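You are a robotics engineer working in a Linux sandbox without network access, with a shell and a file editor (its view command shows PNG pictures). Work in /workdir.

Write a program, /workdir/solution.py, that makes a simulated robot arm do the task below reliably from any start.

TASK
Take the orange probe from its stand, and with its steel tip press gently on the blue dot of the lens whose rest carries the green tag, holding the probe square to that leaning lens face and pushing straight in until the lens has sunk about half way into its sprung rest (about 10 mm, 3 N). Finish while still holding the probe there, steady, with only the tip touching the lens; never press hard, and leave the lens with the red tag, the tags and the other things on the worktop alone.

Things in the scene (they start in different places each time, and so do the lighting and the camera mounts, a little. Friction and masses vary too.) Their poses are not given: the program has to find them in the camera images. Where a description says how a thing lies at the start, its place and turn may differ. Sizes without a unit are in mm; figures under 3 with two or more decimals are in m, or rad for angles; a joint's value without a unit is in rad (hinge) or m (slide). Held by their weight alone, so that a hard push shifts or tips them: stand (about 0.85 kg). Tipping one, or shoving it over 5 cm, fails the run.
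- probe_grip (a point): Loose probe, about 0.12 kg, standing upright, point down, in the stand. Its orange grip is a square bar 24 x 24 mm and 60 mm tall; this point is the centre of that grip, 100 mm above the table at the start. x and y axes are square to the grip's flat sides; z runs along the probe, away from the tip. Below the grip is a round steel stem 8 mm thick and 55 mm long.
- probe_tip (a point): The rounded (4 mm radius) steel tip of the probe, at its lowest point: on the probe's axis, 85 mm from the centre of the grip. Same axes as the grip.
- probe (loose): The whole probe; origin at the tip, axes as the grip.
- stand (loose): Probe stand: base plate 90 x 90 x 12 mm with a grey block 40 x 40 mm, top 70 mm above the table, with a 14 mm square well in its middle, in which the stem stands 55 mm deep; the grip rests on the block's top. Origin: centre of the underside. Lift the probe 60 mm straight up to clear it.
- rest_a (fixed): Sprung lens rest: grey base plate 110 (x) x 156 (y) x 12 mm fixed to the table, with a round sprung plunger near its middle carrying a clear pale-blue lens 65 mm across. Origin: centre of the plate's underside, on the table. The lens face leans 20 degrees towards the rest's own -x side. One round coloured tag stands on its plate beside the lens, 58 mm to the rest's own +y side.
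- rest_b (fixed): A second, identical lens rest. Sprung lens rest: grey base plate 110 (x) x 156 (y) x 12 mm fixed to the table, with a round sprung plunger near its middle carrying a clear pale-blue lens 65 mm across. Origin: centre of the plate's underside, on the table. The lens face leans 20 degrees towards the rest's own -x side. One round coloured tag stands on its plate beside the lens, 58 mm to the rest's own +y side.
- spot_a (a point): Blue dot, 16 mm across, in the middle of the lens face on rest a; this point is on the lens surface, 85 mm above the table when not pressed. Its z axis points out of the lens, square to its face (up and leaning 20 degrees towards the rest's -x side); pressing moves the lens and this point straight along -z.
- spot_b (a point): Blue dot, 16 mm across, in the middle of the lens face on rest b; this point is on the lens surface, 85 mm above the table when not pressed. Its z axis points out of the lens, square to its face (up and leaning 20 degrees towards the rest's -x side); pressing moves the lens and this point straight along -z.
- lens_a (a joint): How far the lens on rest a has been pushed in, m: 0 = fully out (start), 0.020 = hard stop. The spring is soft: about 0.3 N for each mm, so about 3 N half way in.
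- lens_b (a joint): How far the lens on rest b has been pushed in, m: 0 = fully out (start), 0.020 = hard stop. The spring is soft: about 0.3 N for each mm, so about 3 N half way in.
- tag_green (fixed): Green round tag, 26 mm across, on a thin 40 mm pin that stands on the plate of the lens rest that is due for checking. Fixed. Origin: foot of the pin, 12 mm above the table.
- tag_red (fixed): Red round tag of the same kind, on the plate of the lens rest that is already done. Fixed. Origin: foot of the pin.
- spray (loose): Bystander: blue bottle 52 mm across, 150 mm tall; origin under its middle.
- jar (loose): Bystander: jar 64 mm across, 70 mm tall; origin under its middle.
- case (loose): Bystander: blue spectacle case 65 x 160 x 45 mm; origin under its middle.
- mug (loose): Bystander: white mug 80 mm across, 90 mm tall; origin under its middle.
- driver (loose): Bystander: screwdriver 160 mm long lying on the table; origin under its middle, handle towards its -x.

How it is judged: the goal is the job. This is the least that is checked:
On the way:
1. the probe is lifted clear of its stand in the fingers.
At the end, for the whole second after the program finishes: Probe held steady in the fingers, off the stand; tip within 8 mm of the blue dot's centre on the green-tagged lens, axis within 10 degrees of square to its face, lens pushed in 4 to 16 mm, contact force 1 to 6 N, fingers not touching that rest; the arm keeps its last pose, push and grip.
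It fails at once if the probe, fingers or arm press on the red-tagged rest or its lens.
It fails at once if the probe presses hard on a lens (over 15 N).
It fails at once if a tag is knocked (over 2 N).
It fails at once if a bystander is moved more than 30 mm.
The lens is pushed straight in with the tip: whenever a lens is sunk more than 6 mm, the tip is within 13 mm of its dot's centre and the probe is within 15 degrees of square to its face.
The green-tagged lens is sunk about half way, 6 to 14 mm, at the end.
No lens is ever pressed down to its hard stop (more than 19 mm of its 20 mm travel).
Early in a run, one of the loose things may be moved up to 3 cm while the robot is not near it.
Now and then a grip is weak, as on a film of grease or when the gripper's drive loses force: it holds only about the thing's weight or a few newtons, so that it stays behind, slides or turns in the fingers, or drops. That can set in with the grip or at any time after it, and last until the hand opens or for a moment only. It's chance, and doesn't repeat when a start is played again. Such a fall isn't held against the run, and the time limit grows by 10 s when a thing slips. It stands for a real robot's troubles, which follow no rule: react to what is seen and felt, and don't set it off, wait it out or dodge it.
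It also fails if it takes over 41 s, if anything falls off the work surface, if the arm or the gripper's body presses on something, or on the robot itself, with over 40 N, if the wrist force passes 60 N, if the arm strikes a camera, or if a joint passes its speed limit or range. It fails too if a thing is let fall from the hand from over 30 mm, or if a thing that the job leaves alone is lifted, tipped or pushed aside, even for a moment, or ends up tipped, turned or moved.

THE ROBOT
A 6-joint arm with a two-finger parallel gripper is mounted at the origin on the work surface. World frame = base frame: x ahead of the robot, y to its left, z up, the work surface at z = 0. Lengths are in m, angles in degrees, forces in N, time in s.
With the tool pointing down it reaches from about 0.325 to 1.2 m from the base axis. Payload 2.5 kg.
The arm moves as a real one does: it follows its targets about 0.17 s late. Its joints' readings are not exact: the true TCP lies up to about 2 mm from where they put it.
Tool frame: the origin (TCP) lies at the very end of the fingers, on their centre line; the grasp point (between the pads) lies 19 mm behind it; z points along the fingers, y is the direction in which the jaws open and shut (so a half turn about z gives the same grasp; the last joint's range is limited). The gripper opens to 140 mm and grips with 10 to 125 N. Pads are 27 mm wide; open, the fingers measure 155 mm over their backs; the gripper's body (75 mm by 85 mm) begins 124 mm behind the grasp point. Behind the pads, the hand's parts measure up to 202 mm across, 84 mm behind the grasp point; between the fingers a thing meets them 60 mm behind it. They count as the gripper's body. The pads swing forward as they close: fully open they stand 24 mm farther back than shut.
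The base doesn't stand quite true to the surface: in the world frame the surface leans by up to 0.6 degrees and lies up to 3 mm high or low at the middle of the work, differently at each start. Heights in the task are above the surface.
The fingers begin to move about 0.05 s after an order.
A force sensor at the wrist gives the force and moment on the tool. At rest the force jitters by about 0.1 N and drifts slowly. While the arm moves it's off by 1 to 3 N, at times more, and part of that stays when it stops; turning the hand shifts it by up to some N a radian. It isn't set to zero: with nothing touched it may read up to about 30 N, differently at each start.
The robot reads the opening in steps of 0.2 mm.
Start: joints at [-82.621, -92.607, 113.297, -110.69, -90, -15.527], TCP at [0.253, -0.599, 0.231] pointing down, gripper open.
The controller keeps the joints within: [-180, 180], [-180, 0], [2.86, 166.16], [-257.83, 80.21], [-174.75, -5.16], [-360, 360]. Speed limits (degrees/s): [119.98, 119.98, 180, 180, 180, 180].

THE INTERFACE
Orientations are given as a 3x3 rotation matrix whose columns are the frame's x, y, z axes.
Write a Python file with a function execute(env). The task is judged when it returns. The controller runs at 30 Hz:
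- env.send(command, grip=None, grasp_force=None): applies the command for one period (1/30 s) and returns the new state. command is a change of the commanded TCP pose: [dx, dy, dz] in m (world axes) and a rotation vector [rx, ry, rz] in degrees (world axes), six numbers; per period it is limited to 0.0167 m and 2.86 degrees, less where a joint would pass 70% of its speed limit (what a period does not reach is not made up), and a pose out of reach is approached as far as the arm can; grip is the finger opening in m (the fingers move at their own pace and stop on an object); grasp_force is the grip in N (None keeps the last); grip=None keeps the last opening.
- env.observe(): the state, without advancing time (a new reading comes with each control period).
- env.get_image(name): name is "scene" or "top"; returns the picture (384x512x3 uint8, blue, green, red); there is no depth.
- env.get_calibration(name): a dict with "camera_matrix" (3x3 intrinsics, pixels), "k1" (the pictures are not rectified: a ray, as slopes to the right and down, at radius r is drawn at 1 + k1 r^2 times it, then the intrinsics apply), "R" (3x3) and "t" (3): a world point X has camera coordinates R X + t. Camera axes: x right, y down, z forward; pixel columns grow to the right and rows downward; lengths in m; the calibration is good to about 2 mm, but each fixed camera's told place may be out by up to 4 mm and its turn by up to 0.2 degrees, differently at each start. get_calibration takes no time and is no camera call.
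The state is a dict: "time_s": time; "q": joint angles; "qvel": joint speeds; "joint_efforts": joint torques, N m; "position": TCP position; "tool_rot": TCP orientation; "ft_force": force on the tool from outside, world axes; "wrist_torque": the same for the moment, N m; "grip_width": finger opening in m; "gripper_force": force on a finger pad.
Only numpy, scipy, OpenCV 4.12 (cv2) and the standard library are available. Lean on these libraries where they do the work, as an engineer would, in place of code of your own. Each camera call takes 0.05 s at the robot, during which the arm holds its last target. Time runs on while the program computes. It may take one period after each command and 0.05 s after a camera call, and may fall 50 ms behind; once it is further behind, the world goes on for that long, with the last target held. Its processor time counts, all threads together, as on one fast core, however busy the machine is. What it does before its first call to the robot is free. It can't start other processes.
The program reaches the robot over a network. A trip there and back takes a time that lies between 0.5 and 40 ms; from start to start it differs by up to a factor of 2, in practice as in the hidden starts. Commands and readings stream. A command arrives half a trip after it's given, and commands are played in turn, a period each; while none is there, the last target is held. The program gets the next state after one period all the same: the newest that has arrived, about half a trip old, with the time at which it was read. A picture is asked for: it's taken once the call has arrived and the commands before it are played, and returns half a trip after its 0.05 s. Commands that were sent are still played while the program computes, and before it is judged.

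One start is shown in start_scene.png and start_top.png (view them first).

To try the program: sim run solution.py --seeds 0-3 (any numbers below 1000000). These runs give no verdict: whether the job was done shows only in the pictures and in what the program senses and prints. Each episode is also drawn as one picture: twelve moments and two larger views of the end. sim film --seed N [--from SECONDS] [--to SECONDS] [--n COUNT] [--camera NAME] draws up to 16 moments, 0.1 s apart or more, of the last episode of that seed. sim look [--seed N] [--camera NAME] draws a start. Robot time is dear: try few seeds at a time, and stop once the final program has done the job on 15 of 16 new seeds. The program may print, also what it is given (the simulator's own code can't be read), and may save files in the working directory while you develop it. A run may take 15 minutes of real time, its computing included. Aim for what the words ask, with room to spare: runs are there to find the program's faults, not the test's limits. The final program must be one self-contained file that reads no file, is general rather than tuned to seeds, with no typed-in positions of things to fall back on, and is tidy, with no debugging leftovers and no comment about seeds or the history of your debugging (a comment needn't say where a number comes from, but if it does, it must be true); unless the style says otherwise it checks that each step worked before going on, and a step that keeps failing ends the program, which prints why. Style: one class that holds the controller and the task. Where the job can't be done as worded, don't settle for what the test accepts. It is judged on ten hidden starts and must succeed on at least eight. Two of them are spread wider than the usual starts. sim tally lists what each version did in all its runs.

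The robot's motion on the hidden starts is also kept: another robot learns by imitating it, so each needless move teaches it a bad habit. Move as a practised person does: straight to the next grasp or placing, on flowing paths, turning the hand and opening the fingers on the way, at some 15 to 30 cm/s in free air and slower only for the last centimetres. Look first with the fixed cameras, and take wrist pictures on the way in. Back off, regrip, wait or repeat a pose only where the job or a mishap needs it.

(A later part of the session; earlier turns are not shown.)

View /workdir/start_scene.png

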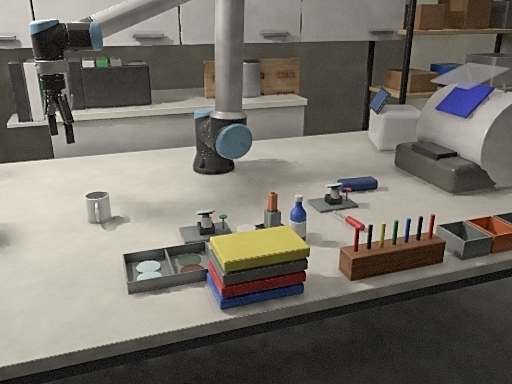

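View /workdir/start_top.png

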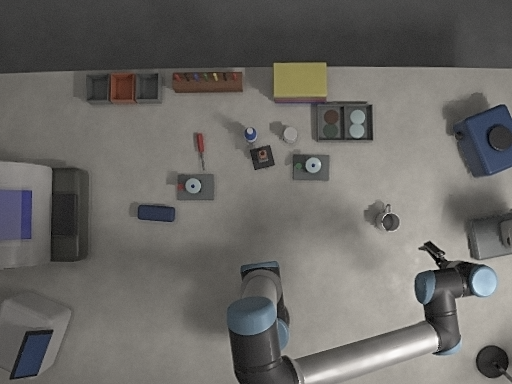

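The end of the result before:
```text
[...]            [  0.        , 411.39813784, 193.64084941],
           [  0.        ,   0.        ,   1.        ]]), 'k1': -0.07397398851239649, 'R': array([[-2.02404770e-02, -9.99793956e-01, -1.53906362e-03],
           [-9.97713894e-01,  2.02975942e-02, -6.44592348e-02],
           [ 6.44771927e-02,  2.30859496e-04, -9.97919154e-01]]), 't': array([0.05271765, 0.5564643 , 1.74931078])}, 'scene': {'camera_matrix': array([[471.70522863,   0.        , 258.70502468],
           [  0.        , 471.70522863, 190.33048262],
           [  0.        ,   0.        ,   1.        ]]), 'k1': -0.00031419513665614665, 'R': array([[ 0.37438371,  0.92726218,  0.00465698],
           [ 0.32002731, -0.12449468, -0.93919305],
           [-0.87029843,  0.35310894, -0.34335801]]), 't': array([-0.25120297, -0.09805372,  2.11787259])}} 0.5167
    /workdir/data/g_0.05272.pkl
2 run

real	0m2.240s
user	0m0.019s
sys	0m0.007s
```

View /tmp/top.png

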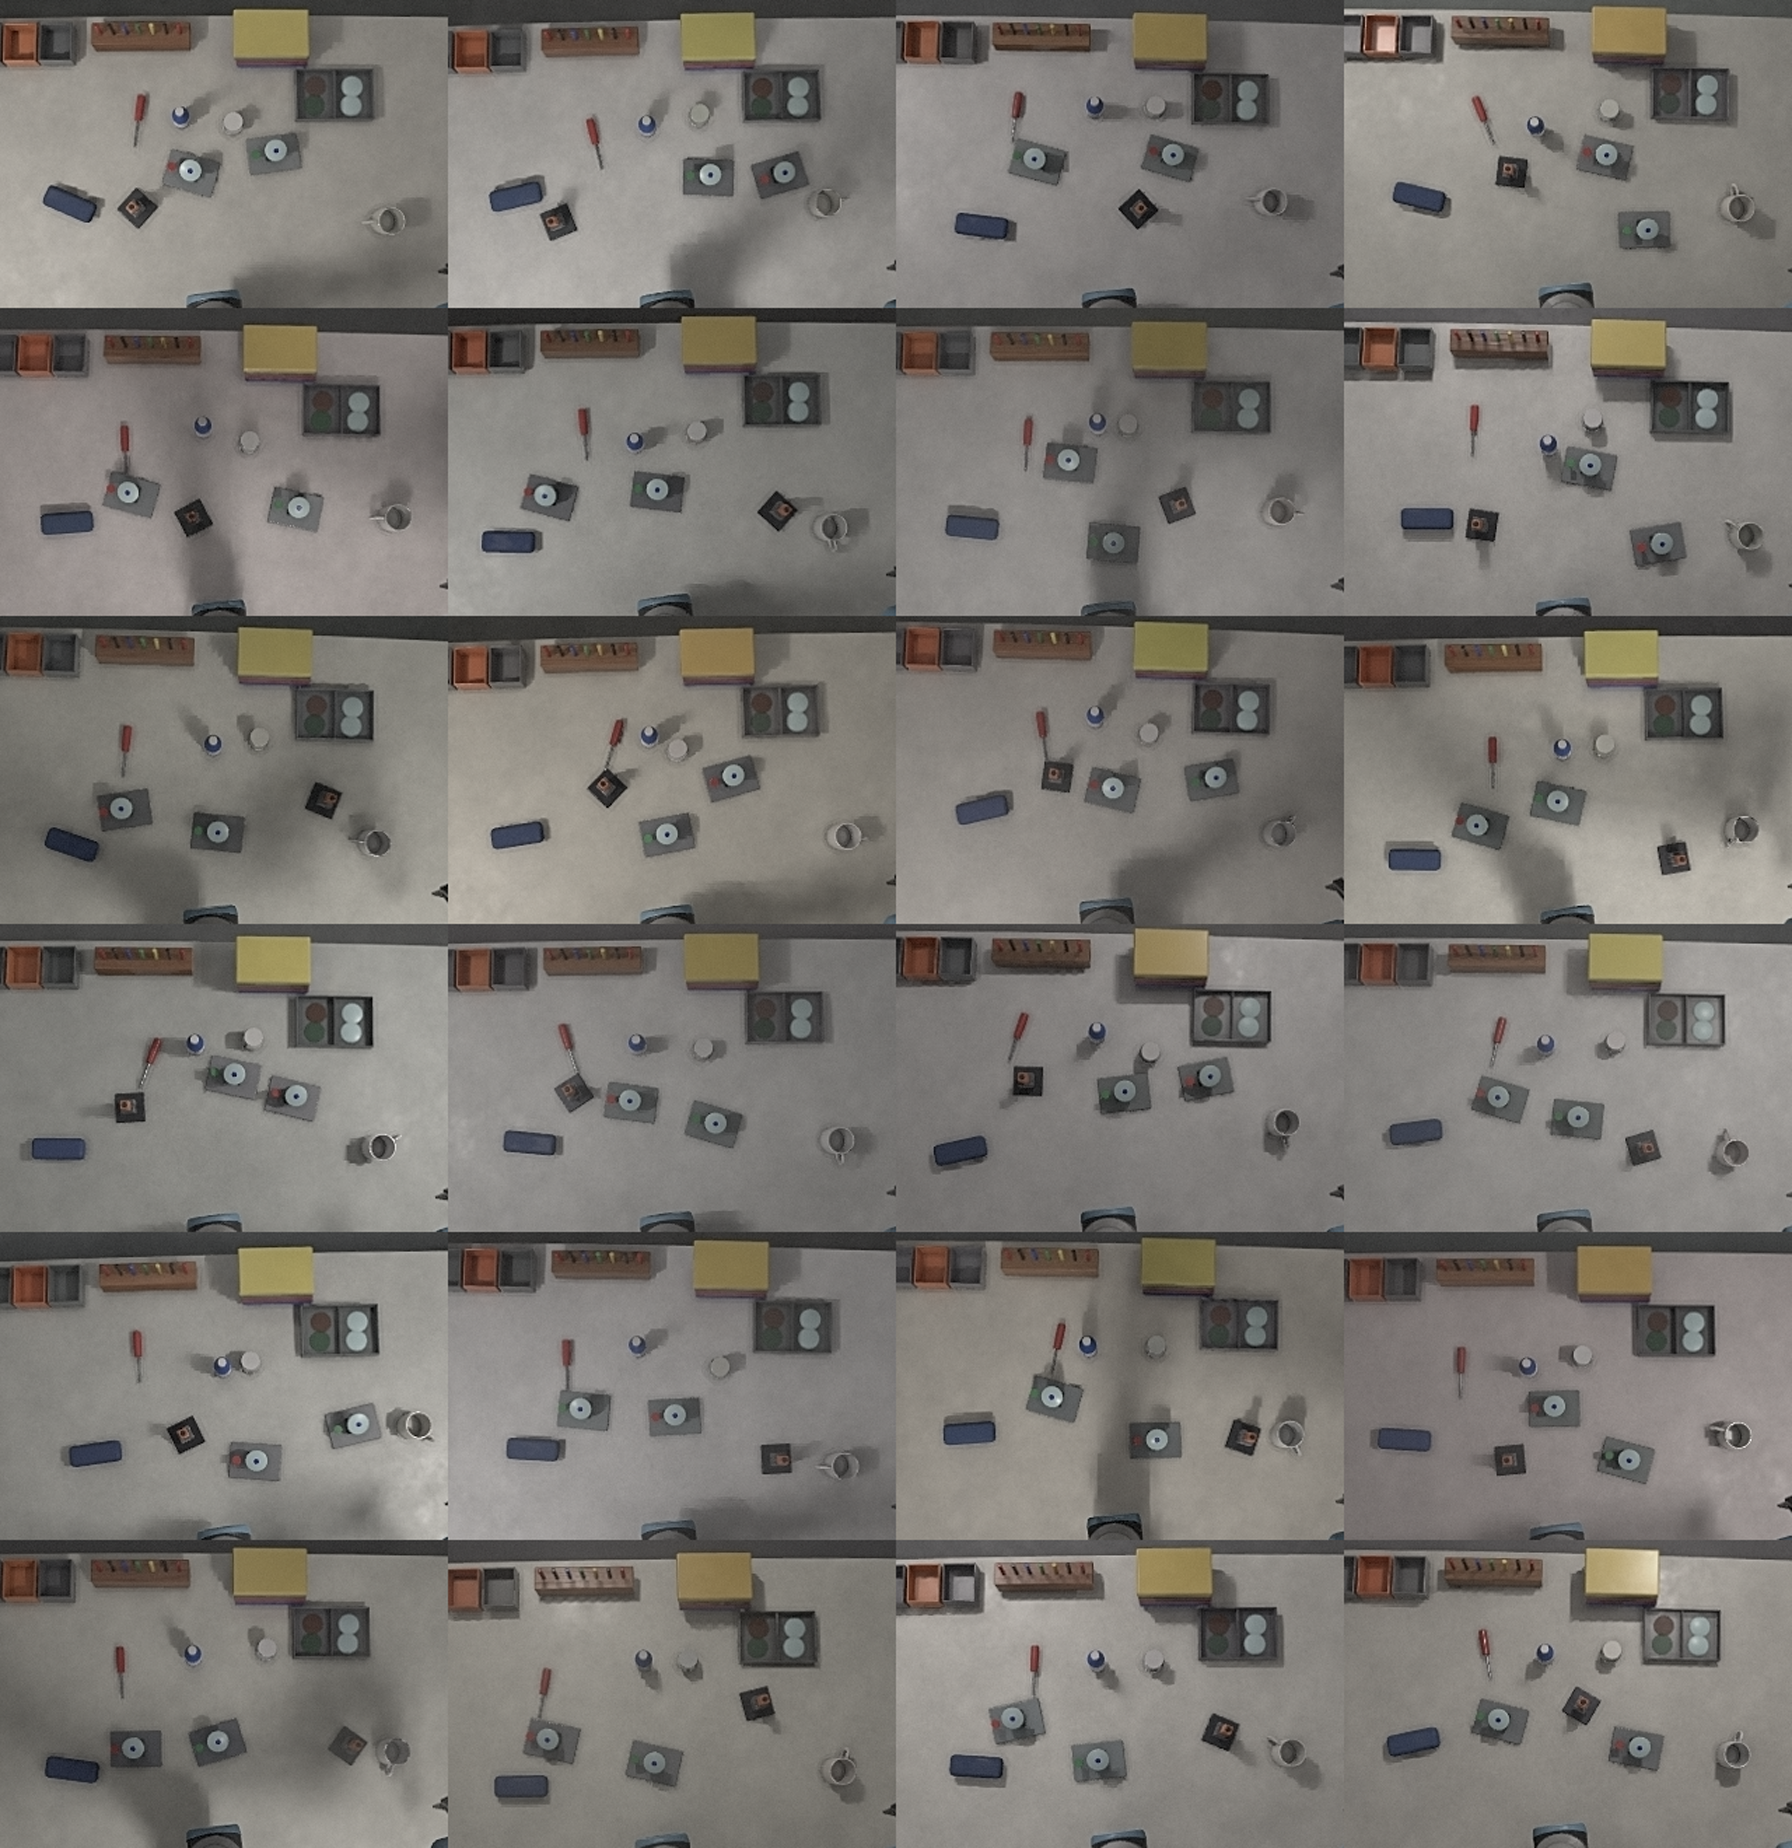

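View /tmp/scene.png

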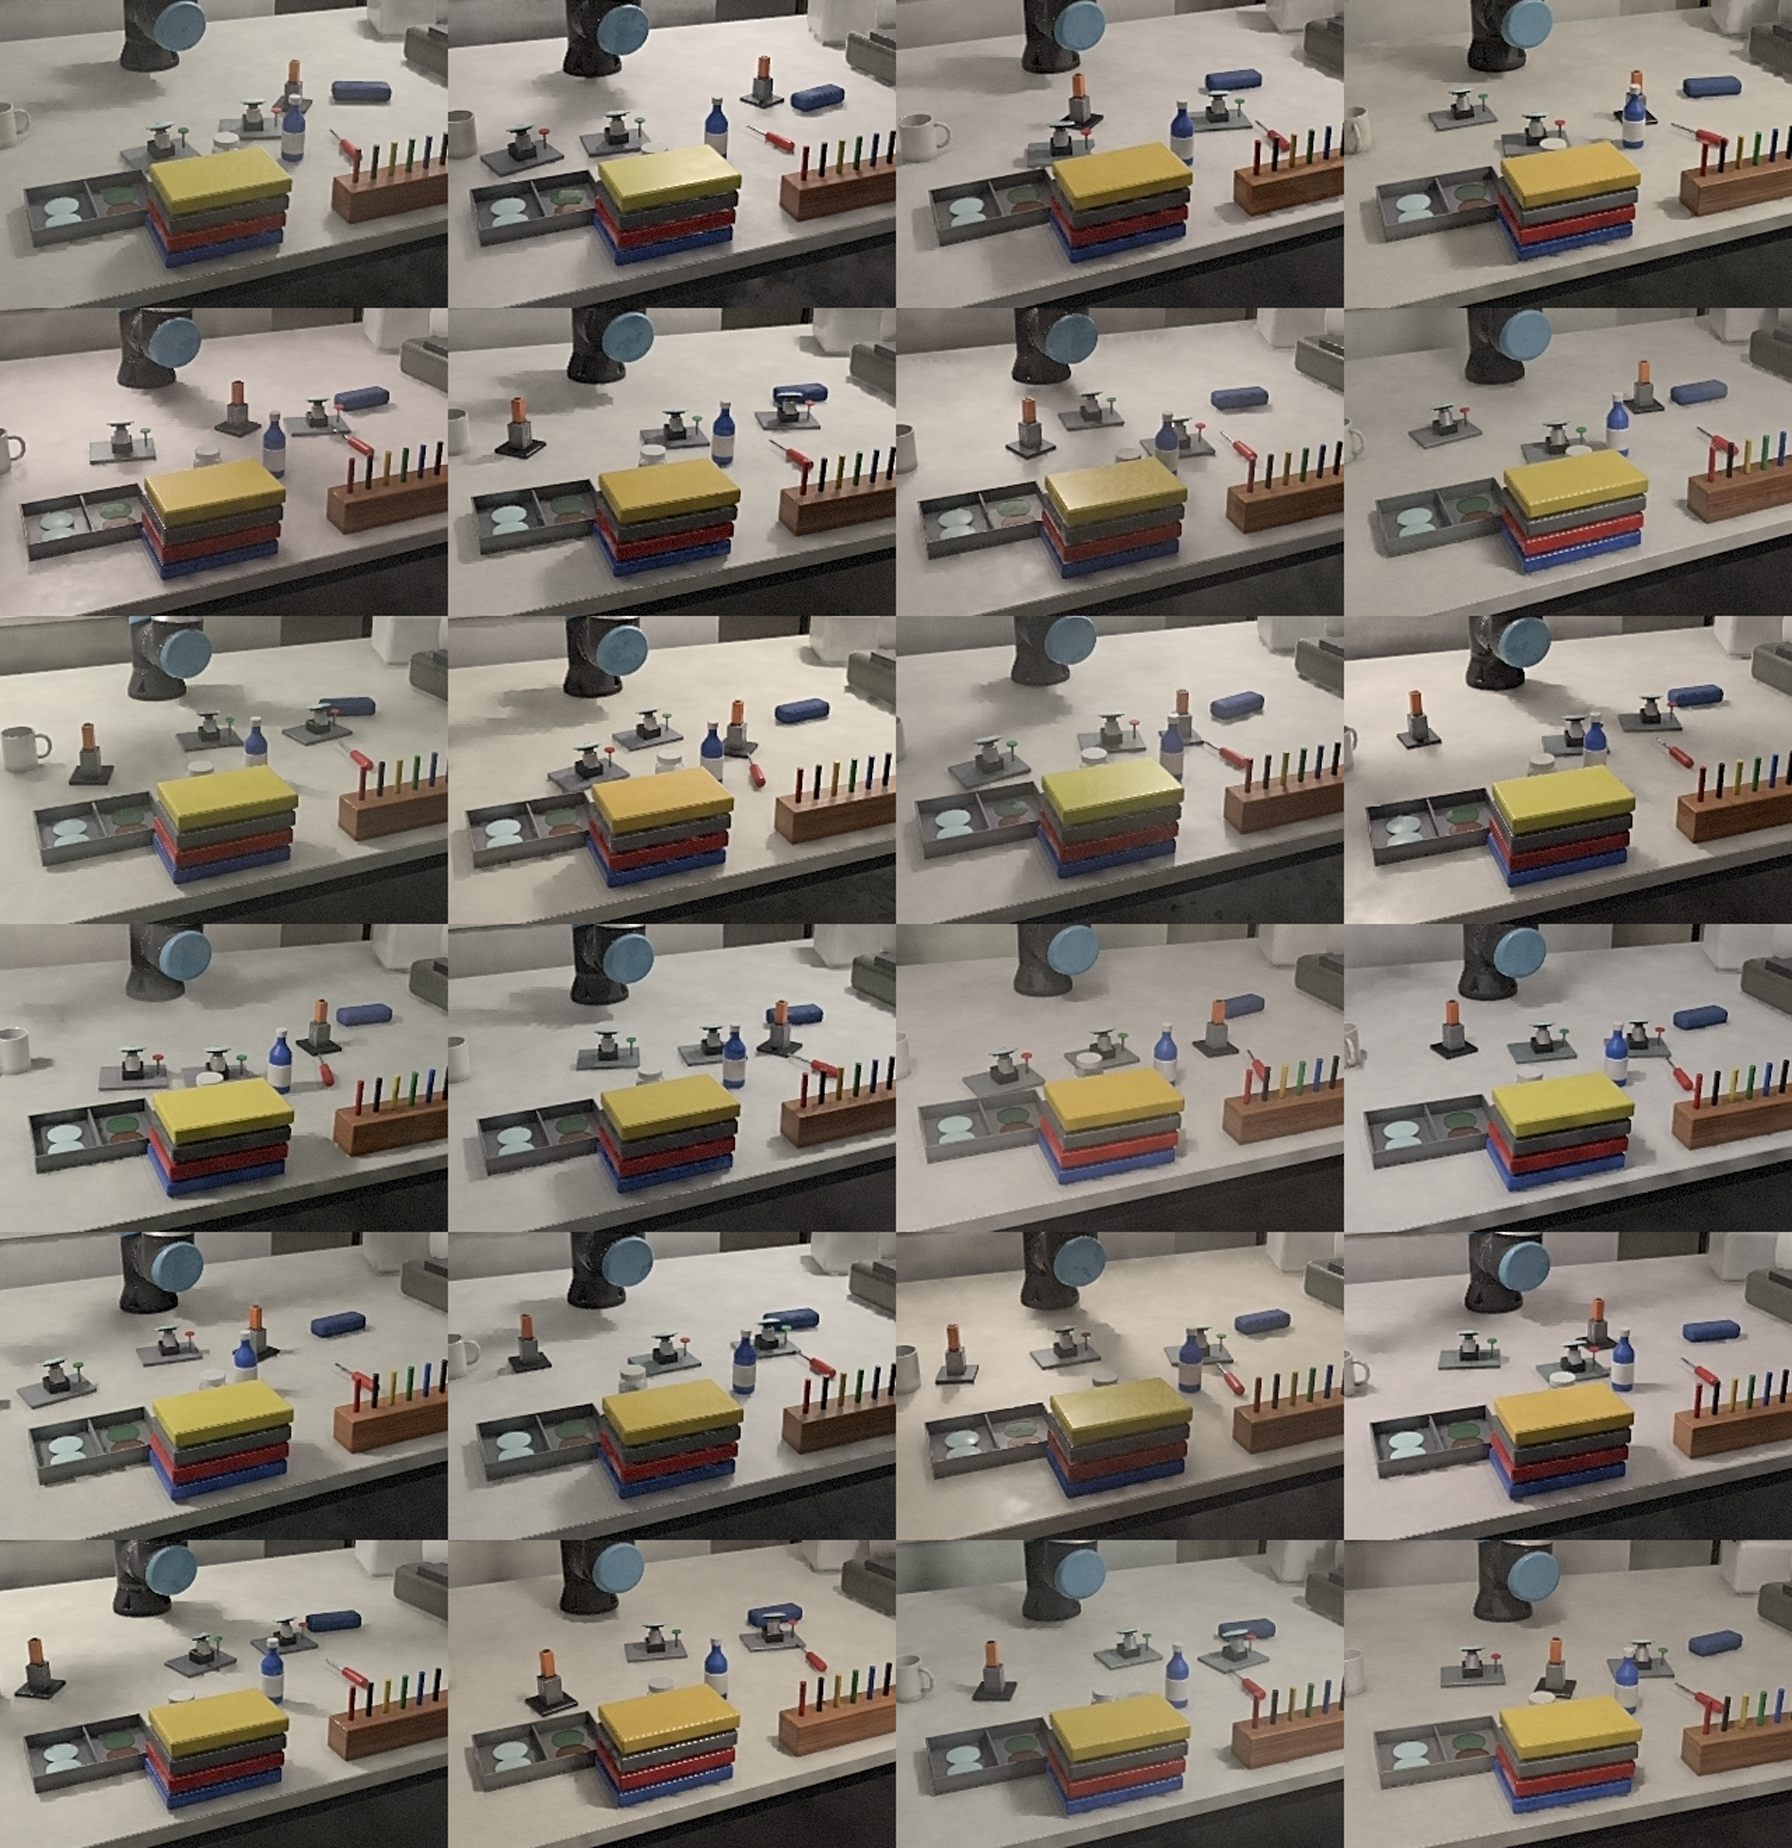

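```bash
cd /workdir; ls pics data; cat > /tmp/c.py <<'E'
import cv2,numpy as np
T=[];S=[]
for s in range(24):
    for c,L,sl in(('top',T,(125,250,150,390)),('scene',S,(150,222,120,340))):
        im=cv2.imread(f'looks/{c}_{s}.png');f=cv2.GaussianBlur(im.astype(np.float32),(0,0),1.5)
        h=cv2.cvtColor(f/255,cv2.COLOR_BGR2HSV)
        m=((h[...,0]>10)&(h[...,0]<30))*h[...,1]**2
        m=cv2.GaussianBlur(m,(0,0),2)
        M=np.zeros_like(m);M[sl[0]:sl[1],sl[2]:sl[3]]=1
        if c=='top':M[:145,305:]=0
        y,x=np.unravel_index((m*M).argmax(),m.shape)
        if c=='scene':y+=8
        L.append(cv2.resize(im[y-20:y+20,x-20:x+20],None,fx=7,fy=7,interpolation=cv2.INTER_CUBIC))
for n,L in(('a',T),('b',S)):cv2.imwrite(f'/tmp/{n}.png',np.vstack([np.hstack(L[i:i+6]) for i in range(0,24,6)]))
import pickle
d=pickle.load(open('data/g_0.03089.pkl','rb'))
for c in ('top','scene'):
    a=np.array(d[c],float);print(c,(a[0]-a[1]).std()/1.414, -d['cal'][c]['R'].T@d['cal'][c]['t'])
a=np.array(d['top'],float).mean(0).astype(np.uint8);b=np.array(d['scene'],float).mean(0).astype(np.uint8)
cv2.imwrite('/tmp/z.png',np.vstack([cv2.resize(a[145:230,175:325],None,fx=9,fy=9,interpolation=cv2.INTER_NEAREST),cv2.resize(b[155:245,180:330],None,fx=9,fy=9,interpolation=cv2.INTER_NEAREST)]))
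E
python3 /tmp/c.py
```

View /tmp/a.png

View /tmp/b.png

View /tmp/z.png

```text
data:
g_0.03089.pkl
g_0.05272.pkl

pics:
look_1.png
look_2.png
look_3.png
look_4.png
top 2.0231385900357663 [0.44405101 0.02041332 1.76079426]
scene 3.0708141661257535 [ 1.96148904 -0.50928366  0.68367998]
```

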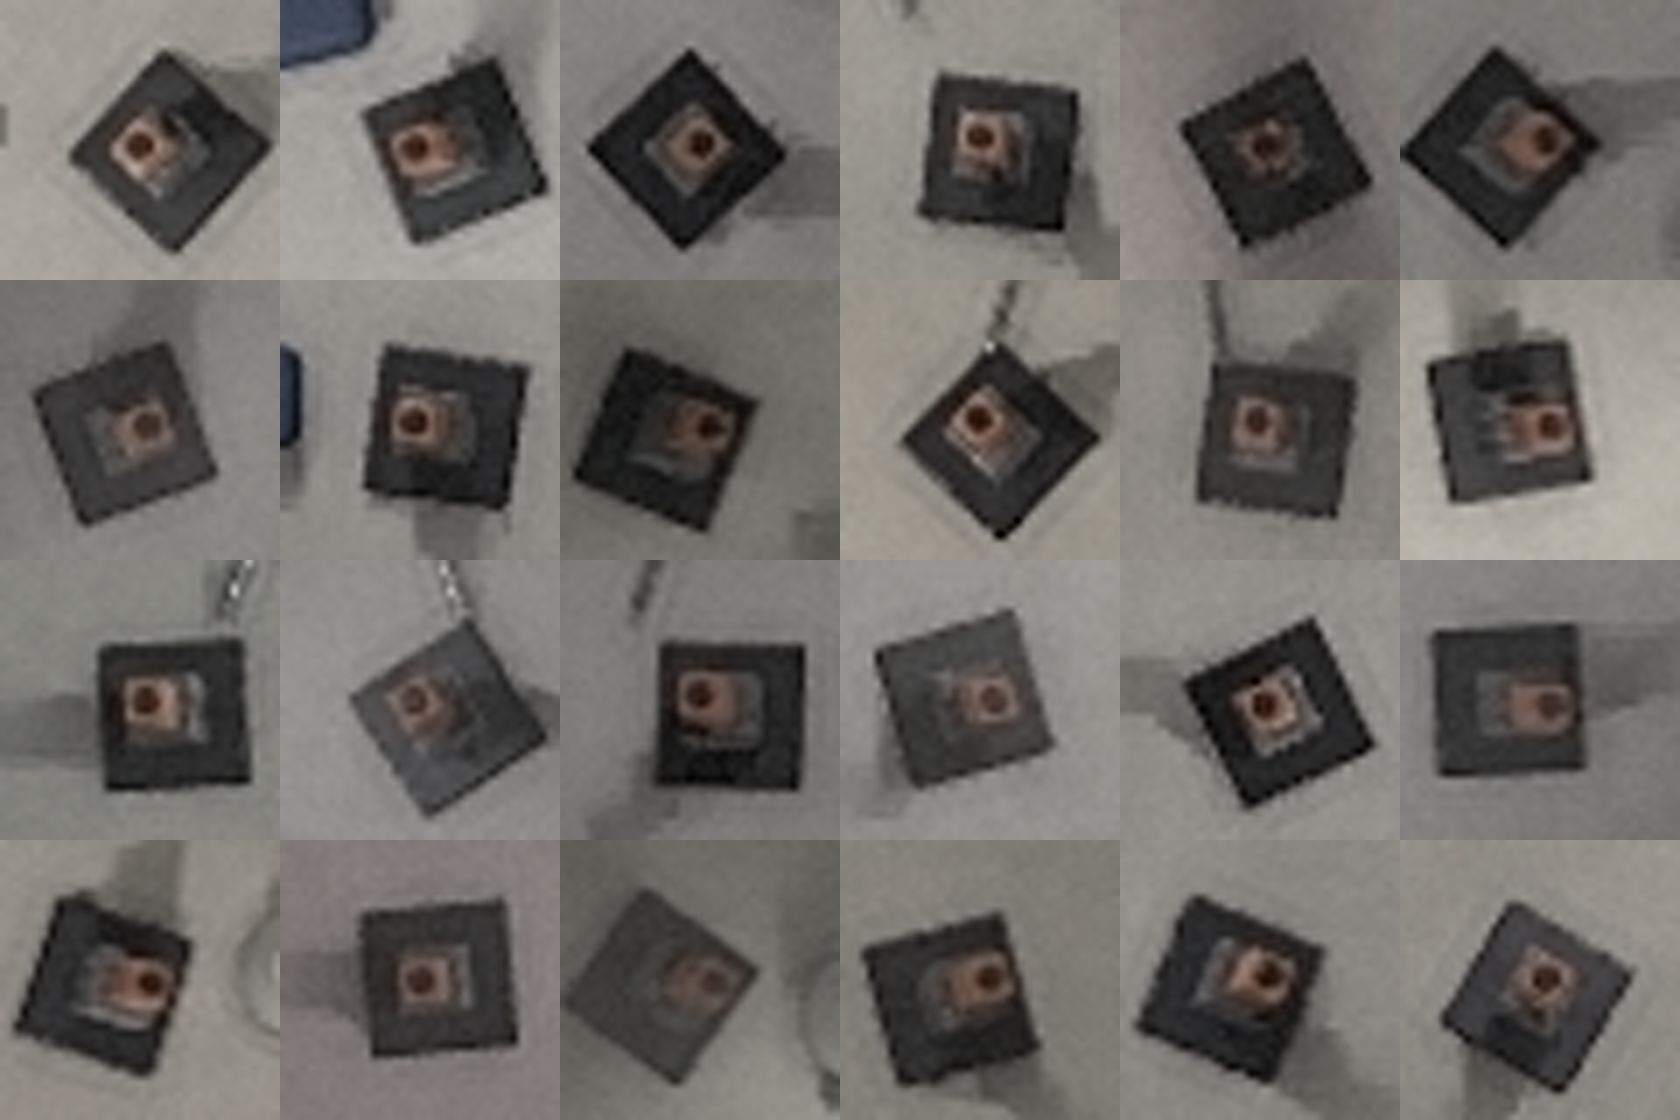

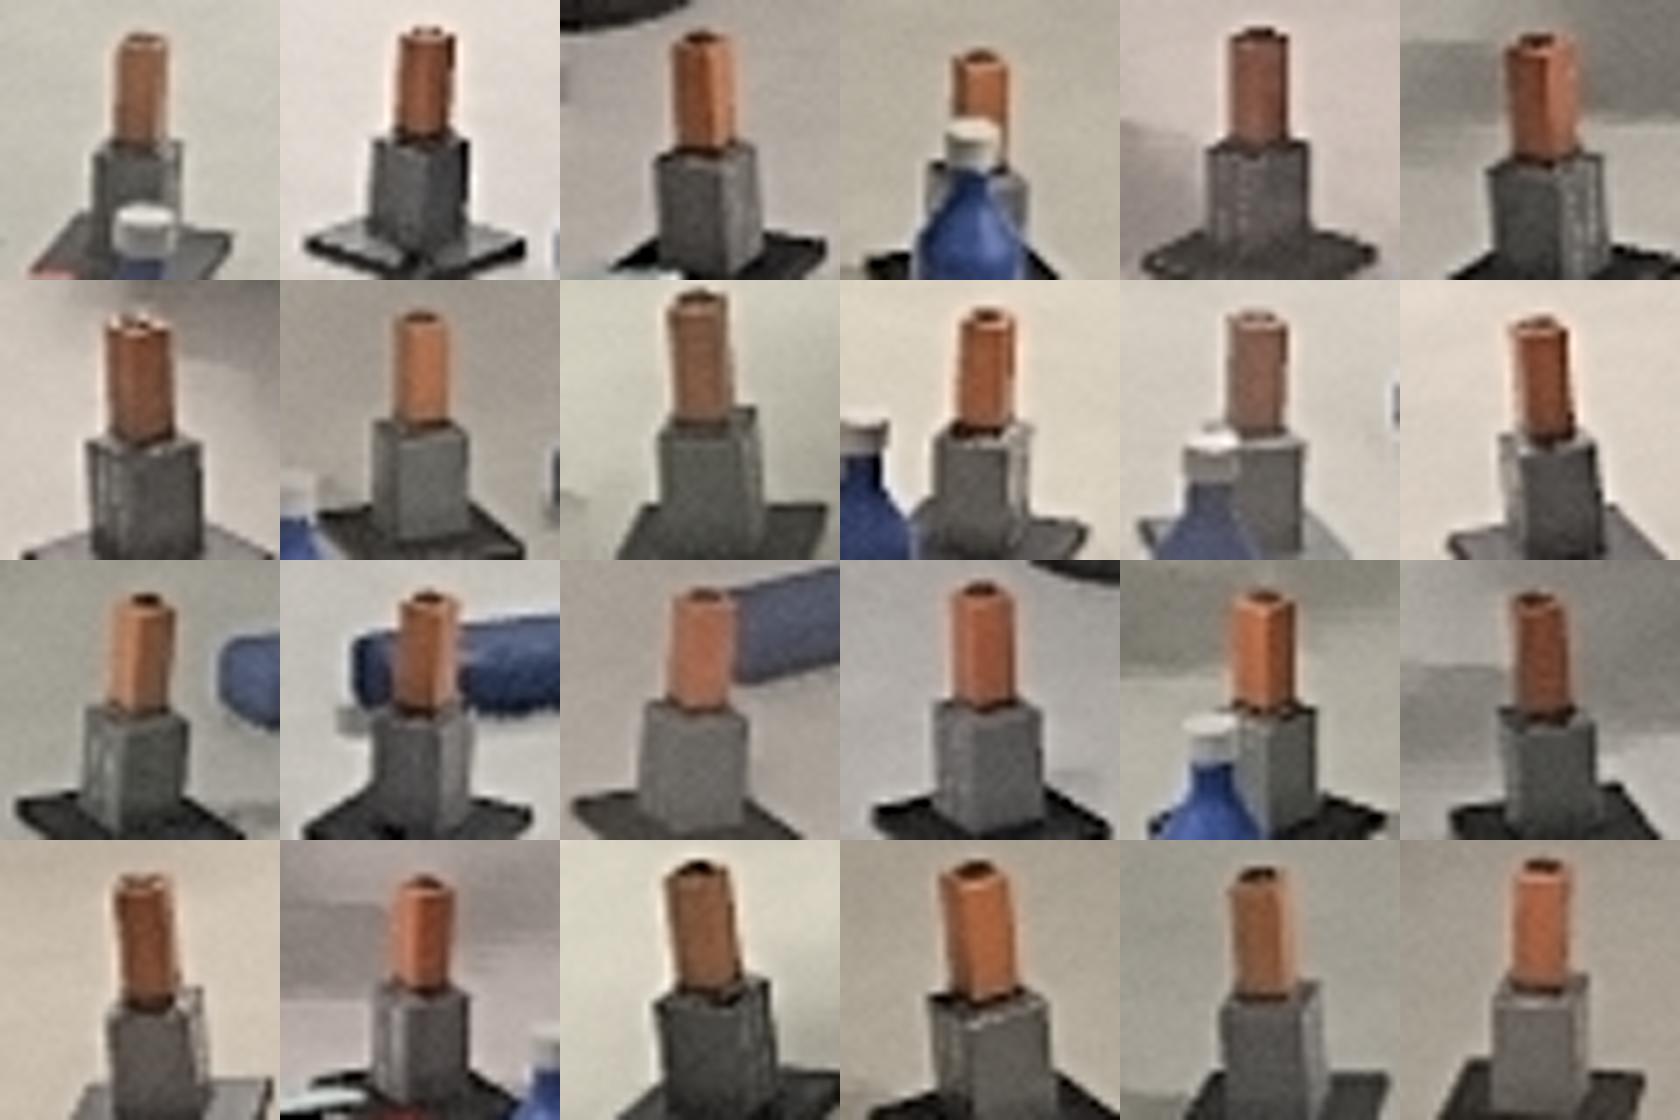

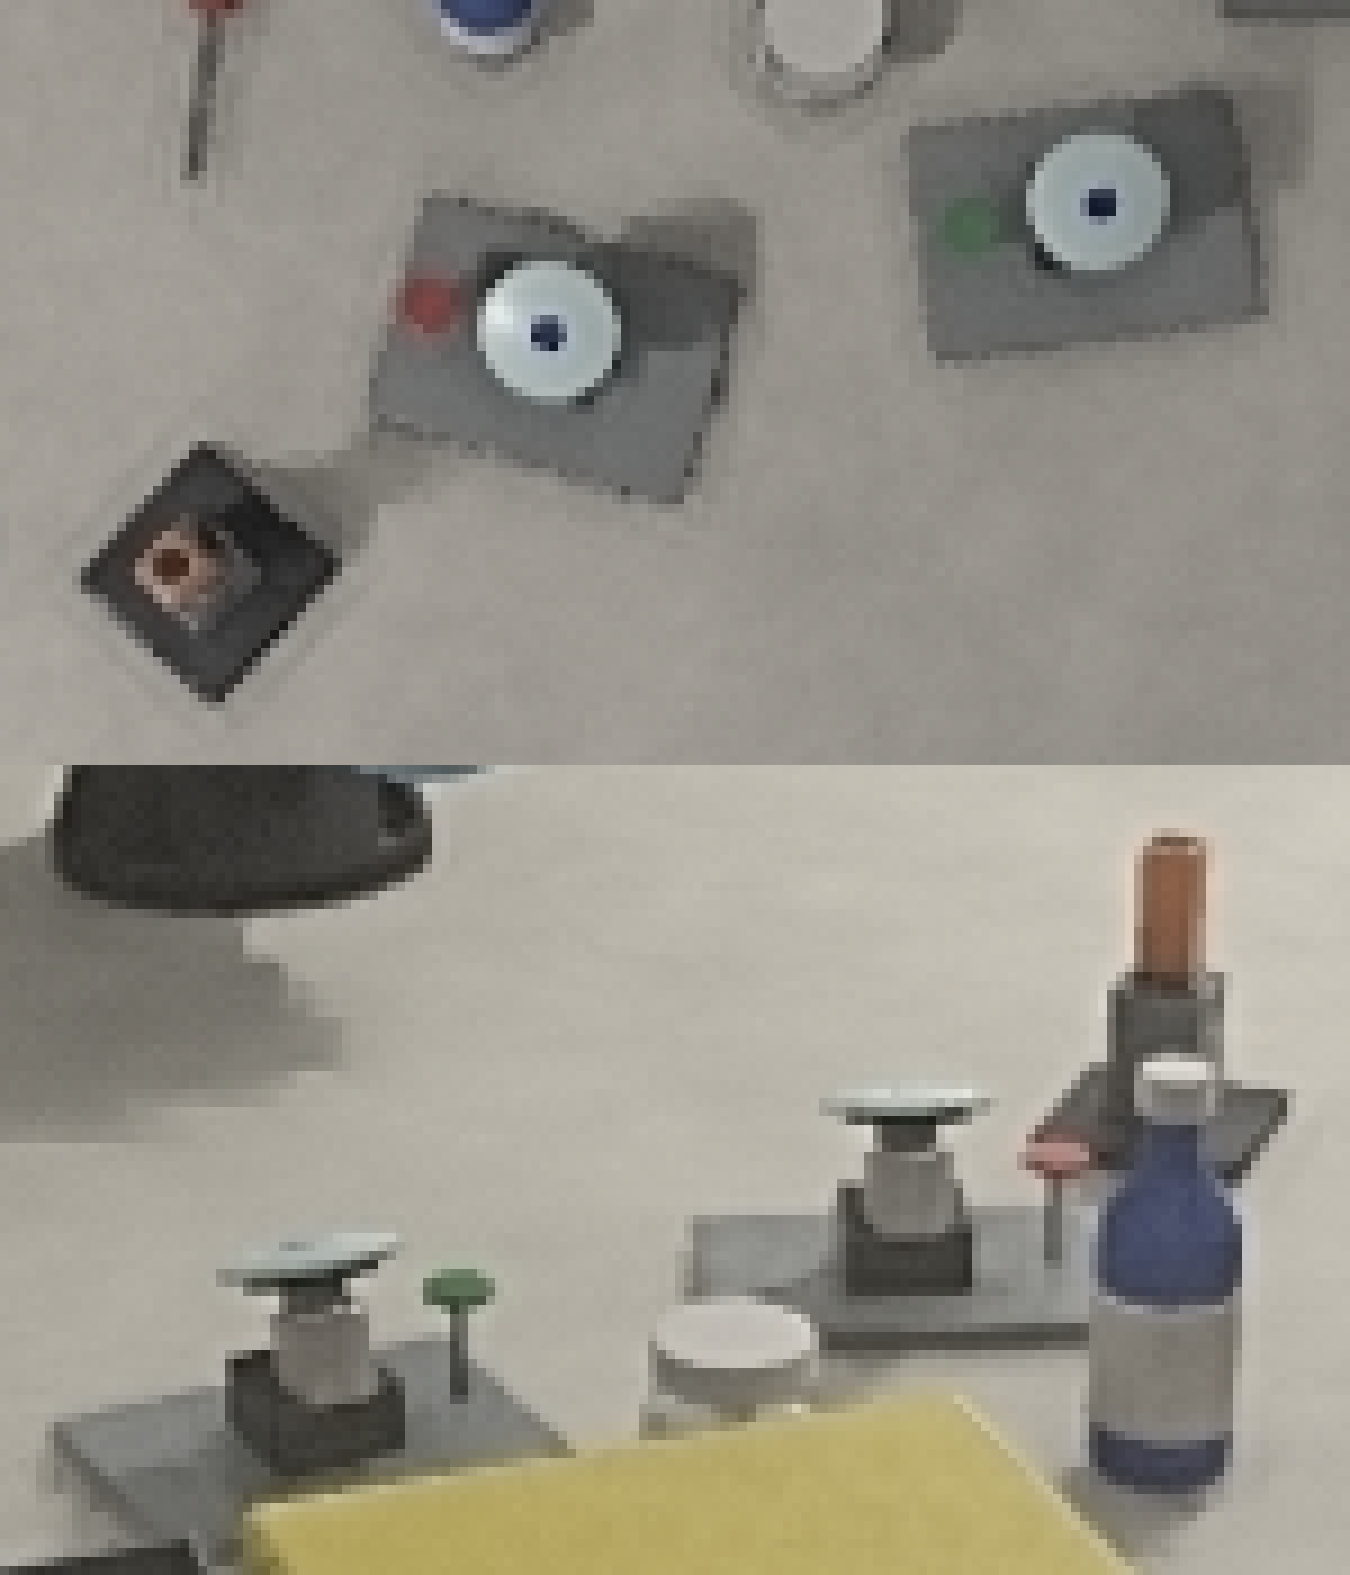

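```bash
cd /workdir; cat > vis.py <<'E'
import cv2, numpy as np
from scipy.ndimage import map_coordinates
from scipy.optimize import least_squares
UP=np.array([0,0,1.])
def heading(a):
    a=np.asarray(a,float)
    return np.stack([np.cos(a),np.sin(a),np.zeros_like(a)],-1)
class V:
    def __init__(s,cal): s.cameras=cal
    def project(self,name,points):
        cam=self.cameras[name]
        p=points@cam["R"].T+cam["t"]
        slope=p[...,:2]/p[...,2:]
        slope=slope*(1+cam["k1"]*(slope**2).sum(-1,keepdims=True))
        k=cam["camera_matrix"]
        return slope@k[:2,:2].T+k[:2,2]
    def unproject(self,name,pixel,height):
        cam=self.cameras[name]
        slope=cv2.undistortPoints(np.array([[pixel]],float),cam["camera_matrix"],np.array([cam["k1"],0,0,0])).ravel()
        ray=cam["R"].T@np.append(slope,1); eye=-cam["R"].T@cam["t"]
        return eye+ray*(height-eye[2])/ray[2]
    def sample(self,name,layer,points):
        uv=self.project(name,points)
        return map_coordinates(layer,[uv[...,1],uv[...,0]],order=1,mode="nearest")
    @staticmethod
    def layers(img):
        img=img.astype(np.float32)
        b,g,r=cv2.split(cv2.GaussianBlur(img,(0,0),1.0)); tot=b+g+r+30
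        grey=cv2.GaussianBlur(cv2.cvtColor(img,cv2.COLOR_BGR2GRAY),(0,0),0.6)
        return dict(grey=grey,green=(g-np.maximum(r,b))/tot,warm=(r-g)/tot,blue=(b-r)/tot)
    @staticmethod
    def peaks(score,least,count):
        rows,cols=np.nonzero((score>=cv2.dilate(score,np.ones((11,11),np.uint8)))&(score>least))
        order=np.argsort(-score[rows,cols])[:count]
        return np.column_stack([cols,rows])[order]
    def dark_spot(self,grey,guess,radius):
        ring=heading(np.linspace(0,2*np.pi,24,endpoint=False))
        steps=np.linspace(0.3,1.5,25)*radius
        c=guess.copy()
        for _ in range(4):
            prof=self.sample("top",grey,c+ring[:,None]*steps[:,None])
            rise=np.clip(np.gradient(prof,axis=1),1e-6,None)**2
            r=rise@steps/rise.sum(1)
            c=c+2*(ring*r[:,None]).mean(0)
        return c,r.mean(),r.std()
    def outline(self,size,yaw):
        pts=[];nrm=[]
        for k in range(4):
            n=heading(yaw+k*np.pi/2);t=np.cross(UP,n)
            pts.append(n*size[k%2]/2+np.linspace(-.42,.42,12)[:,None]*size[1-k%2]*t);nrm.append(np.tile(n,(12,1)))
        return np.vstack(pts),np.vstack(nrm)
    def fit_plate(self,grey,c,yaw,size):
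        c=np.array([c[0],c[1],0.012])
        for reach in(0.012,0.007,0.006):
            pts,n=self.outline(size,yaw)
            steps=np.linspace(-reach,reach,25)
            prof=np.log(self.sample("top",grey,c+pts[:,None]+n[:,None]*steps[:,None])+10)
            rise=np.clip(np.gradient(np.exp(prof),axis=1),1e-6,None)**3
            off=rise@steps/rise.sum(1)
            A=np.column_stack([n[:,:2],np.cross(pts,n)[:,2]])
            fit=least_squares(lambda x:A@x-off,np.zeros(3),jac=lambda x:A.copy(),loss="soft_l1",f_scale=0.001,x_scale=[1,1,20],max_nfev=10)
            c[:2]+=fit.x[:2];yaw+=fit.x[2]
        good=(np.abs(fit.fun)<0.002)&(prof[:,-1]-prof[:,0]>0.05)
        return c,yaw,good.mean()
    def find_lenses(self,L):
        grey=L['grey'];lg=np.log(grey+10)
        ring=cv2.circle(np.zeros((11,11),np.uint8),(5,5),5,1)
        score=(cv2.erode(lg,ring)-lg)*(L['blue']>0.02)
        out=[]
        for px in self.peaks(score,0.2,6):
            g=self.unproject("top",px,0.085)
            dot,r,sd=self.dark_spot(grey,g,0.008)
            rim=self.dark_spot(-grey,dot,0.03)
            a=np.radians(np.arange(0,360,3))
            green=self.sample("top",L['green'],dot*[1,1,0]+0.054*UP+0.058*heading(a))
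            green-=np.median(green)
            w=np.clip(green-green.max()/2,0,None);d=w@heading(a)
            yaw0=np.arctan2(d[1],d[0])-np.pi/2
            c,yaw,q=self.fit_plate(grey,dot,yaw0,(0.110,0.156))
            out.append(dict(score=score[px[1],px[0]],blue=L['blue'][px[1],px[0]],dot=dot,r=r,green=green.max(),yaw0=yaw0,yaw=yaw,q=q,off=[(dot-c)@heading(yaw),(dot-c)@heading(yaw+np.pi/2)],rim=rim[0]-dot))
        return out
    def find_stand(self,L):
        grey=L['grey'];lg=np.log(grey+10);out=[]
        yaws=np.radians(np.arange(0,90,6))
        pts,n=map(np.array,zip(*[self.outline((.09,.09),y) for y in yaws]))
        for px in self.peaks(cv2.GaussianBlur(L['warm'],(0,0),1.5),0.03,60):
            c=self.unproject("top",px,0.125);c[2]=0.012
            con=self.sample("top",lg,c+pts+0.009*n)-self.sample("top",lg,c+pts-0.009*n)
            sc=con.reshape(-1,4,12).mean(2);sc=sc.min(1)+sc.mean(1)
            out.append((sc.max()/2,c,yaws[sc.argmax()]))
        out.sort(key=lambda o:-o[0])
        c,yaw,q=self.fit_plate(grey,out[0][1],out[0][2],(.09,.09))
        cap=self.dark_spot(grey,c+0.119*UP,0.007)
        return dict(s=[o[0] for o in out[:2]],c=c,yaw=yaw,q=q,q2=self.fit_plate(grey,out[1][1],out[1][2],(.09,.09))[2],cap=cap,n=len(out))
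if __name__=="__main__":
    import pickle,time
    np.set_printoptions(precision=1,suppress=True,linewidth=200)
    v=V(pickle.load(open('data/g_0.03089.pkl','rb'))['cal'])
    for s in range(24):
        t=time.process_time();L=v.layers(cv2.imread(f'looks/top_{s}.png'));ls=v.find_lenses(L);st=v.find_stand(L);t=time.process_time()-t
        ls.sort(key=lambda l:-l['green']);l=ls[0]
        print(s,'%.2f'%t,[('%.2f %.2f %.3f'%(l['score'],l['blue'],l['green'])) for l in ls],l['dot'][:2]*1e3,np.degrees([l['yaw0'],l['yaw']])%360,'%.2f'%l['q'],np.array(l['off'])*1e3,l['rim'][:2]*1e3)
        print('      stand',np.array(st['s'])*100,st['c'][:2]*1e3,'%.1f q %.2f %.2f'%(np.degrees(st['yaw']),st['q'],st['q2']),(st['cap'][0]-st['c'])[:2]*1e3,'%.1f'%(st['cap'][1]*1e3),st['n'])
E
python3 vis.py
```

```text
0 0.05 ['0.33 0.14 0.092', '0.25 0.08 0.078', '1.19 0.11 0.065', '0.35 0.08 0.014', '0.98 0.09 0.004', '0.26 0.10 0.002'] [ 723.5 -953.8] [221.5 225.2] 0.12 [1.6 0.4] [-4.9  6.2]
      stand [84.2 13.4] [499.4 265.3] 47.2 q 1.00 0.33 [-0.4  0. ] 6.6 12
1 0.04 ['0.23 0.15 0.085', '1.06 0.09 0.067', '0.27 0.02 0.007', '1.21 0.10 0.003', '0.33 0.06 0.002', '0.25 0.08 0.001'] [ 760.1 -923.6] [196.3 201.2] 0.29 [1.9 7.1] [ 0.3 29.1]
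      stand [82.4 13.3] [457.5 347.2] 22.1 q 1.00 0.12 [ 0.8 -0.3] 6.3 13
2 0.04 ['0.52 0.12 0.084', '0.39 0.05 0.071', '1.13 0.10 0.060', '0.34 0.12 0.029', '0.39 0.03 0.008', '1.01 0.09 0.003'] [ 704.6 -929.3] [214.8 211.6] 0.17 [3.3 4. ] [-2.7  4.2]
      stand [111.6  21. ] [493.9 -53.6] 42.6 q 1.00 0.27 [ 0.5 -3. ] 6.4 20
3 0.04 ['0.22 0.06 0.071', '1.19 0.11 0.068', '0.36 0.12 0.027', '0.48 0.05 0.010', '0.26 0.04 0.005', '1.14 0.10 0.004'] [ -93.4 1023.3] [337.9 338.7] 0.31 [-2.2 -3.3] [8.6 0.2]
      stand [90.1 24.1] [608.8 173.1] 83.1 q 1.00 0.33 [-1.5  0.7] 6.5 20
4 0.04 ['0.37 0.04 0.059', '0.22 0.02 0.012', '0.41 0.03 0.011', '0.41 0.03 0.011', '0.25 0.16 0.006', '1.00 0.08 0.005'] [ 518.4 -215.8] [348.7 347.5] 0.71 [0.1 0.6] [1.  0.3]
      stand [86.3 16.9] [492.5  94.7] 27.5 q 0.96 0.31 [1.4 0.7] 6.3 17
5 0.04 ['0.29 0.14 0.096', '1.11 0.11 0.068', '0.21 0.05 0.019', '0.84 0.08 0.004', '0.26 0.03 0.004'] [ 782.1 -923.6] [179.3 182.9] 0.27 [-4.6  8.5] [10.1 22.4]
      stand [96.1 10.9] [ 510.9 -319.5] 47.3 q 1.00 0.29 [-0.5 -1.5] 6.4 17
6 0.04 ['0.23 0.06 0.050', '0.40 0.04 0.050', '0.22 0.03 0.006', '0.52 0.06 0.005', '0.77 0.06 0.003'] [-102.1 1039.6] [330.4 334.5] 0.29 [ 2.  -2.2] [-1.9 19. ]
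      stand [59.4 13.2] [ 529.9 -171.7] 19.8 q 1.00 0.17 [-1.9  0.2] 6.9 19
7 0.04 ['1.14 0.11 0.063', '0.66 0.11 0.022', '0.21 0.02 0.012', '1.15 0.11 0.003', '0.27 0.04 0.003'] [643.3 -63.3] [349. 349.] 0.62 [0.4 0.4] [3.  0.1]
      stand [94.5 25.8] [472.  263.6] 81.7 q 0.98 0.25 [1.2 0.5] 6.7 21
8 0.04 ['0.27 0.15 0.086', '1.14 0.10 0.068', '0.24 0.04 0.010', '0.25 0.04 0.008', '0.43 0.06 0.005', '1.12 0.10 0.004'] [ 733.9 -923.1] [181.8 185.4] 0.27 [-0.4 10.3] [ 9.8 24.7]
      stand [99.6 12.8] [ 567.9 -301.6] 66.9 q 1.00 0.23 [-1.3 -3. ] 5.9 12
9 0.04 ['0.20 0.13 0.075', '1.27 0.10 0.075', '0.23 0.06 0.064', '1.24 0.09 0.005', '0.21 0.08 0.001'] [ 734.7 -944.9] [226.3 229.6] 0.08 [-1.2  1. ] [-23.5   9.8]
      stand [100.6  14.6] [609.3 198.8] 45.6 q 0.98 0.19 [ 0.6 -0.2] 6.2 19
10 0.04 ['0.43 0.12 0.094', '0.25 0.14 0.094', '1.04 0.09 0.055', '0.31 0.07 0.024', '0.43 0.06 0.006', '0.70 0.06 0.005'] [ 742.9 -920. ] [188.4 189.8] 0.19 [0.9 3.1] [-1.4 10.5]
      stand [60.6  9.6] [644.3 192.8] 82.2 q 0.98 0.29 [-3.6 -1. ] 6.4 10
11 0.04 ['1.09 0.08 0.063', '0.37 0.02 0.010', '0.25 0.03 0.010', '1.11 0.09 0.004', '0.42 0.08 0.004', '0.25 0.08 0.002'] [561.6  32.5] [347.  347.4] 0.94 [-0.3  0.6] [ 1.4 -0.3]
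      stand [83.2 13.6] [ 392.  -317.8] 9.4 q 1.00 0.27 [ 0.1 -0.1] 6.3 15
12 0.04 ['1.18 0.12 0.061', '0.21 0.03 0.009', '0.50 0.03 0.007', '0.45 0.03 0.002', '0.32 0.02 0.002', '1.21 0.11 0.002'] [664.1 -28.3] [349.3 347.3] 0.54 [ 0.1 -3.1] [ 2.  -0.8]
      stand [77.8 16.8] [574.3 288.8] 3.4 q 1.00 0.31 [-1.  -3.1] 6.9 11
13 0.04 ['0.30 0.09 0.074', '1.01 0.09 0.050', '0.22 0.08 0.027', '0.23 0.05 0.022', '0.21 0.02 0.005', '0.92 0.09 0.002'] [ 780.6 -935.4] [177.3 178.7] 0.23 [-0.8  8.1] [11.1  5.4]
      stand [50.  12.8] [619.4 300.7] 33.2 q 1.00 0.17 [-1.5  0. ] 7.1 19
14 0.04 ['1.15 0.10 0.065', '0.46 0.05 0.033', '0.52 0.07 0.017', '0.27 0.04 0.006', '1.09 0.09 0.005', '0.40 0.02 0.002'] [614.  -12.2] [6.5 5.9] 0.83 [-1.4 -0.7] [2.3 0.2]
      stand [100.3  25.5] [655.5 282.5] -1.9 q 1.00 0.25 [-2.5 -0.4] 6.6 16
15 0.03 ['0.83 0.07 0.047', '0.76 0.07 0.004'] [537.4 -27. ] [354.1 353.4] 0.98 [ 0.4 -0.7] [ 2.6 -0.4]
      stand [56.6 15.5] [ 448.4 -225.2] 15.6 q 1.00 0.33 [-0.6 -0.5] 6.8 11
16 0.04 ['0.94 0.09 0.048', '0.30 0.03 0.006', '0.34 0.05 0.006', '0.32 0.02 0.004', '0.29 0.09 0.003', '1.06 0.11 0.002'] [ 538.8 -391.4] [11.6 13.1] 0.56 [1.1 0.2] [1.6 1.7]
      stand [110.2  12.5] [514.2 117.8] 25.9 q 1.00 0.17 [0.3 1.8] 6.6 13
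17 0.03 ['0.87 0.08 0.048', '0.88 0.09 0.003'] [587.8 271. ] [353.4 354.2] 0.77 [-1.   0.7] [ 1.6 -0.7]
      stand [62.3 13.7] [ 438.9 -314. ] 2.5 q 1.00 0.29 [-2.6 -0.2] 6.6 17
18 0.05 ['1.02 0.10 0.072', '0.35 0.02 0.012', '0.29 0.03 0.011', '0.31 0.09 0.011', '0.59 0.07 0.004', '0.37 0.08 0.001'] [622.7 202.1] [342.8 344.3] 0.79 [-2.5  0.8] [ 1.4 -0.8]
      stand [83.5 12.5] [ 503.1 -373.3] 70.2 q 0.96 0.25 [-3.   1.4] 6.2 11
19 0.05 ['1.19 0.11 0.047', '0.22 0.03 0.013', '0.66 0.05 0.012', '0.27 0.06 0.010', '1.02 0.09 0.009', '0.37 0.06 0.006'] [ 434.8 -174.1] [344.7 344.5] 0.88 [-0.9 -1. ] [ 2.9 -0.3]
      stand [66.5 17.7] [438.8 178.5] 5.0 q 1.00 0.35 [-1.  -1.7] 6.7 16
20 0.04 ['0.91 0.09 0.062', '0.37 0.05 0.008', '0.24 0.03 0.008', '1.00 0.10 0.006', '0.30 0.08 0.004', '0.22 0.09 0.001'] [513.4  20. ] [15.7 16.6] 0.90 [-2.2 -1.4] [2.  1.1]
      stand [43.6 12.7] [ 502.9 -374.4] 53.6 q 1.00 0.46 [-2.2 -3.7] 6.0 16
21 0.05 ['0.34 0.13 0.085', '0.23 0.05 0.064', '0.80 0.07 0.049', '0.24 0.03 0.010', '0.23 0.03 0.010', '0.67 0.06 0.004'] [ 722.  -931.6] [224.1 225.2] 0.10 [-2.9  0.5] [-9.7  3.4]
      stand [83.5 22.2] [ 632.2 -258.7] 14.3 q 0.98 0.29 [-0.2 -3. ] 6.2 18
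22 0.05 ['0.26 0.07 0.071', '1.12 0.11 0.067', '0.45 0.08 0.019', '0.27 0.04 0.008', '0.98 0.09 0.007', '0.52 0.02 0.004'] [-146.9 1032.1] [338.6 339.2] 0.29 [-0.6 -0.3] [1.6 1.4]
      stand [89.  24.3] [ 544.3 -304.6] 66.8 q 1.00 0.35 [0.7 0.9] 6.4 23
23 0.05 ['0.22 0.16 0.079', '0.24 0.15 0.079', '1.21 0.10 0.061', '0.47 0.08 0.010', '0.36 0.02 0.008', '1.14 0.10 0.004'] [ 709. -947.] [218.3 223.4] 0.15 [-1.2  5.1] [-11.9  25.6]
      stand [68.6 23.7] [626.4 -39.2] 59.3 q 0.98 0.27 [-1.6 -1.5] 7.0 17
```

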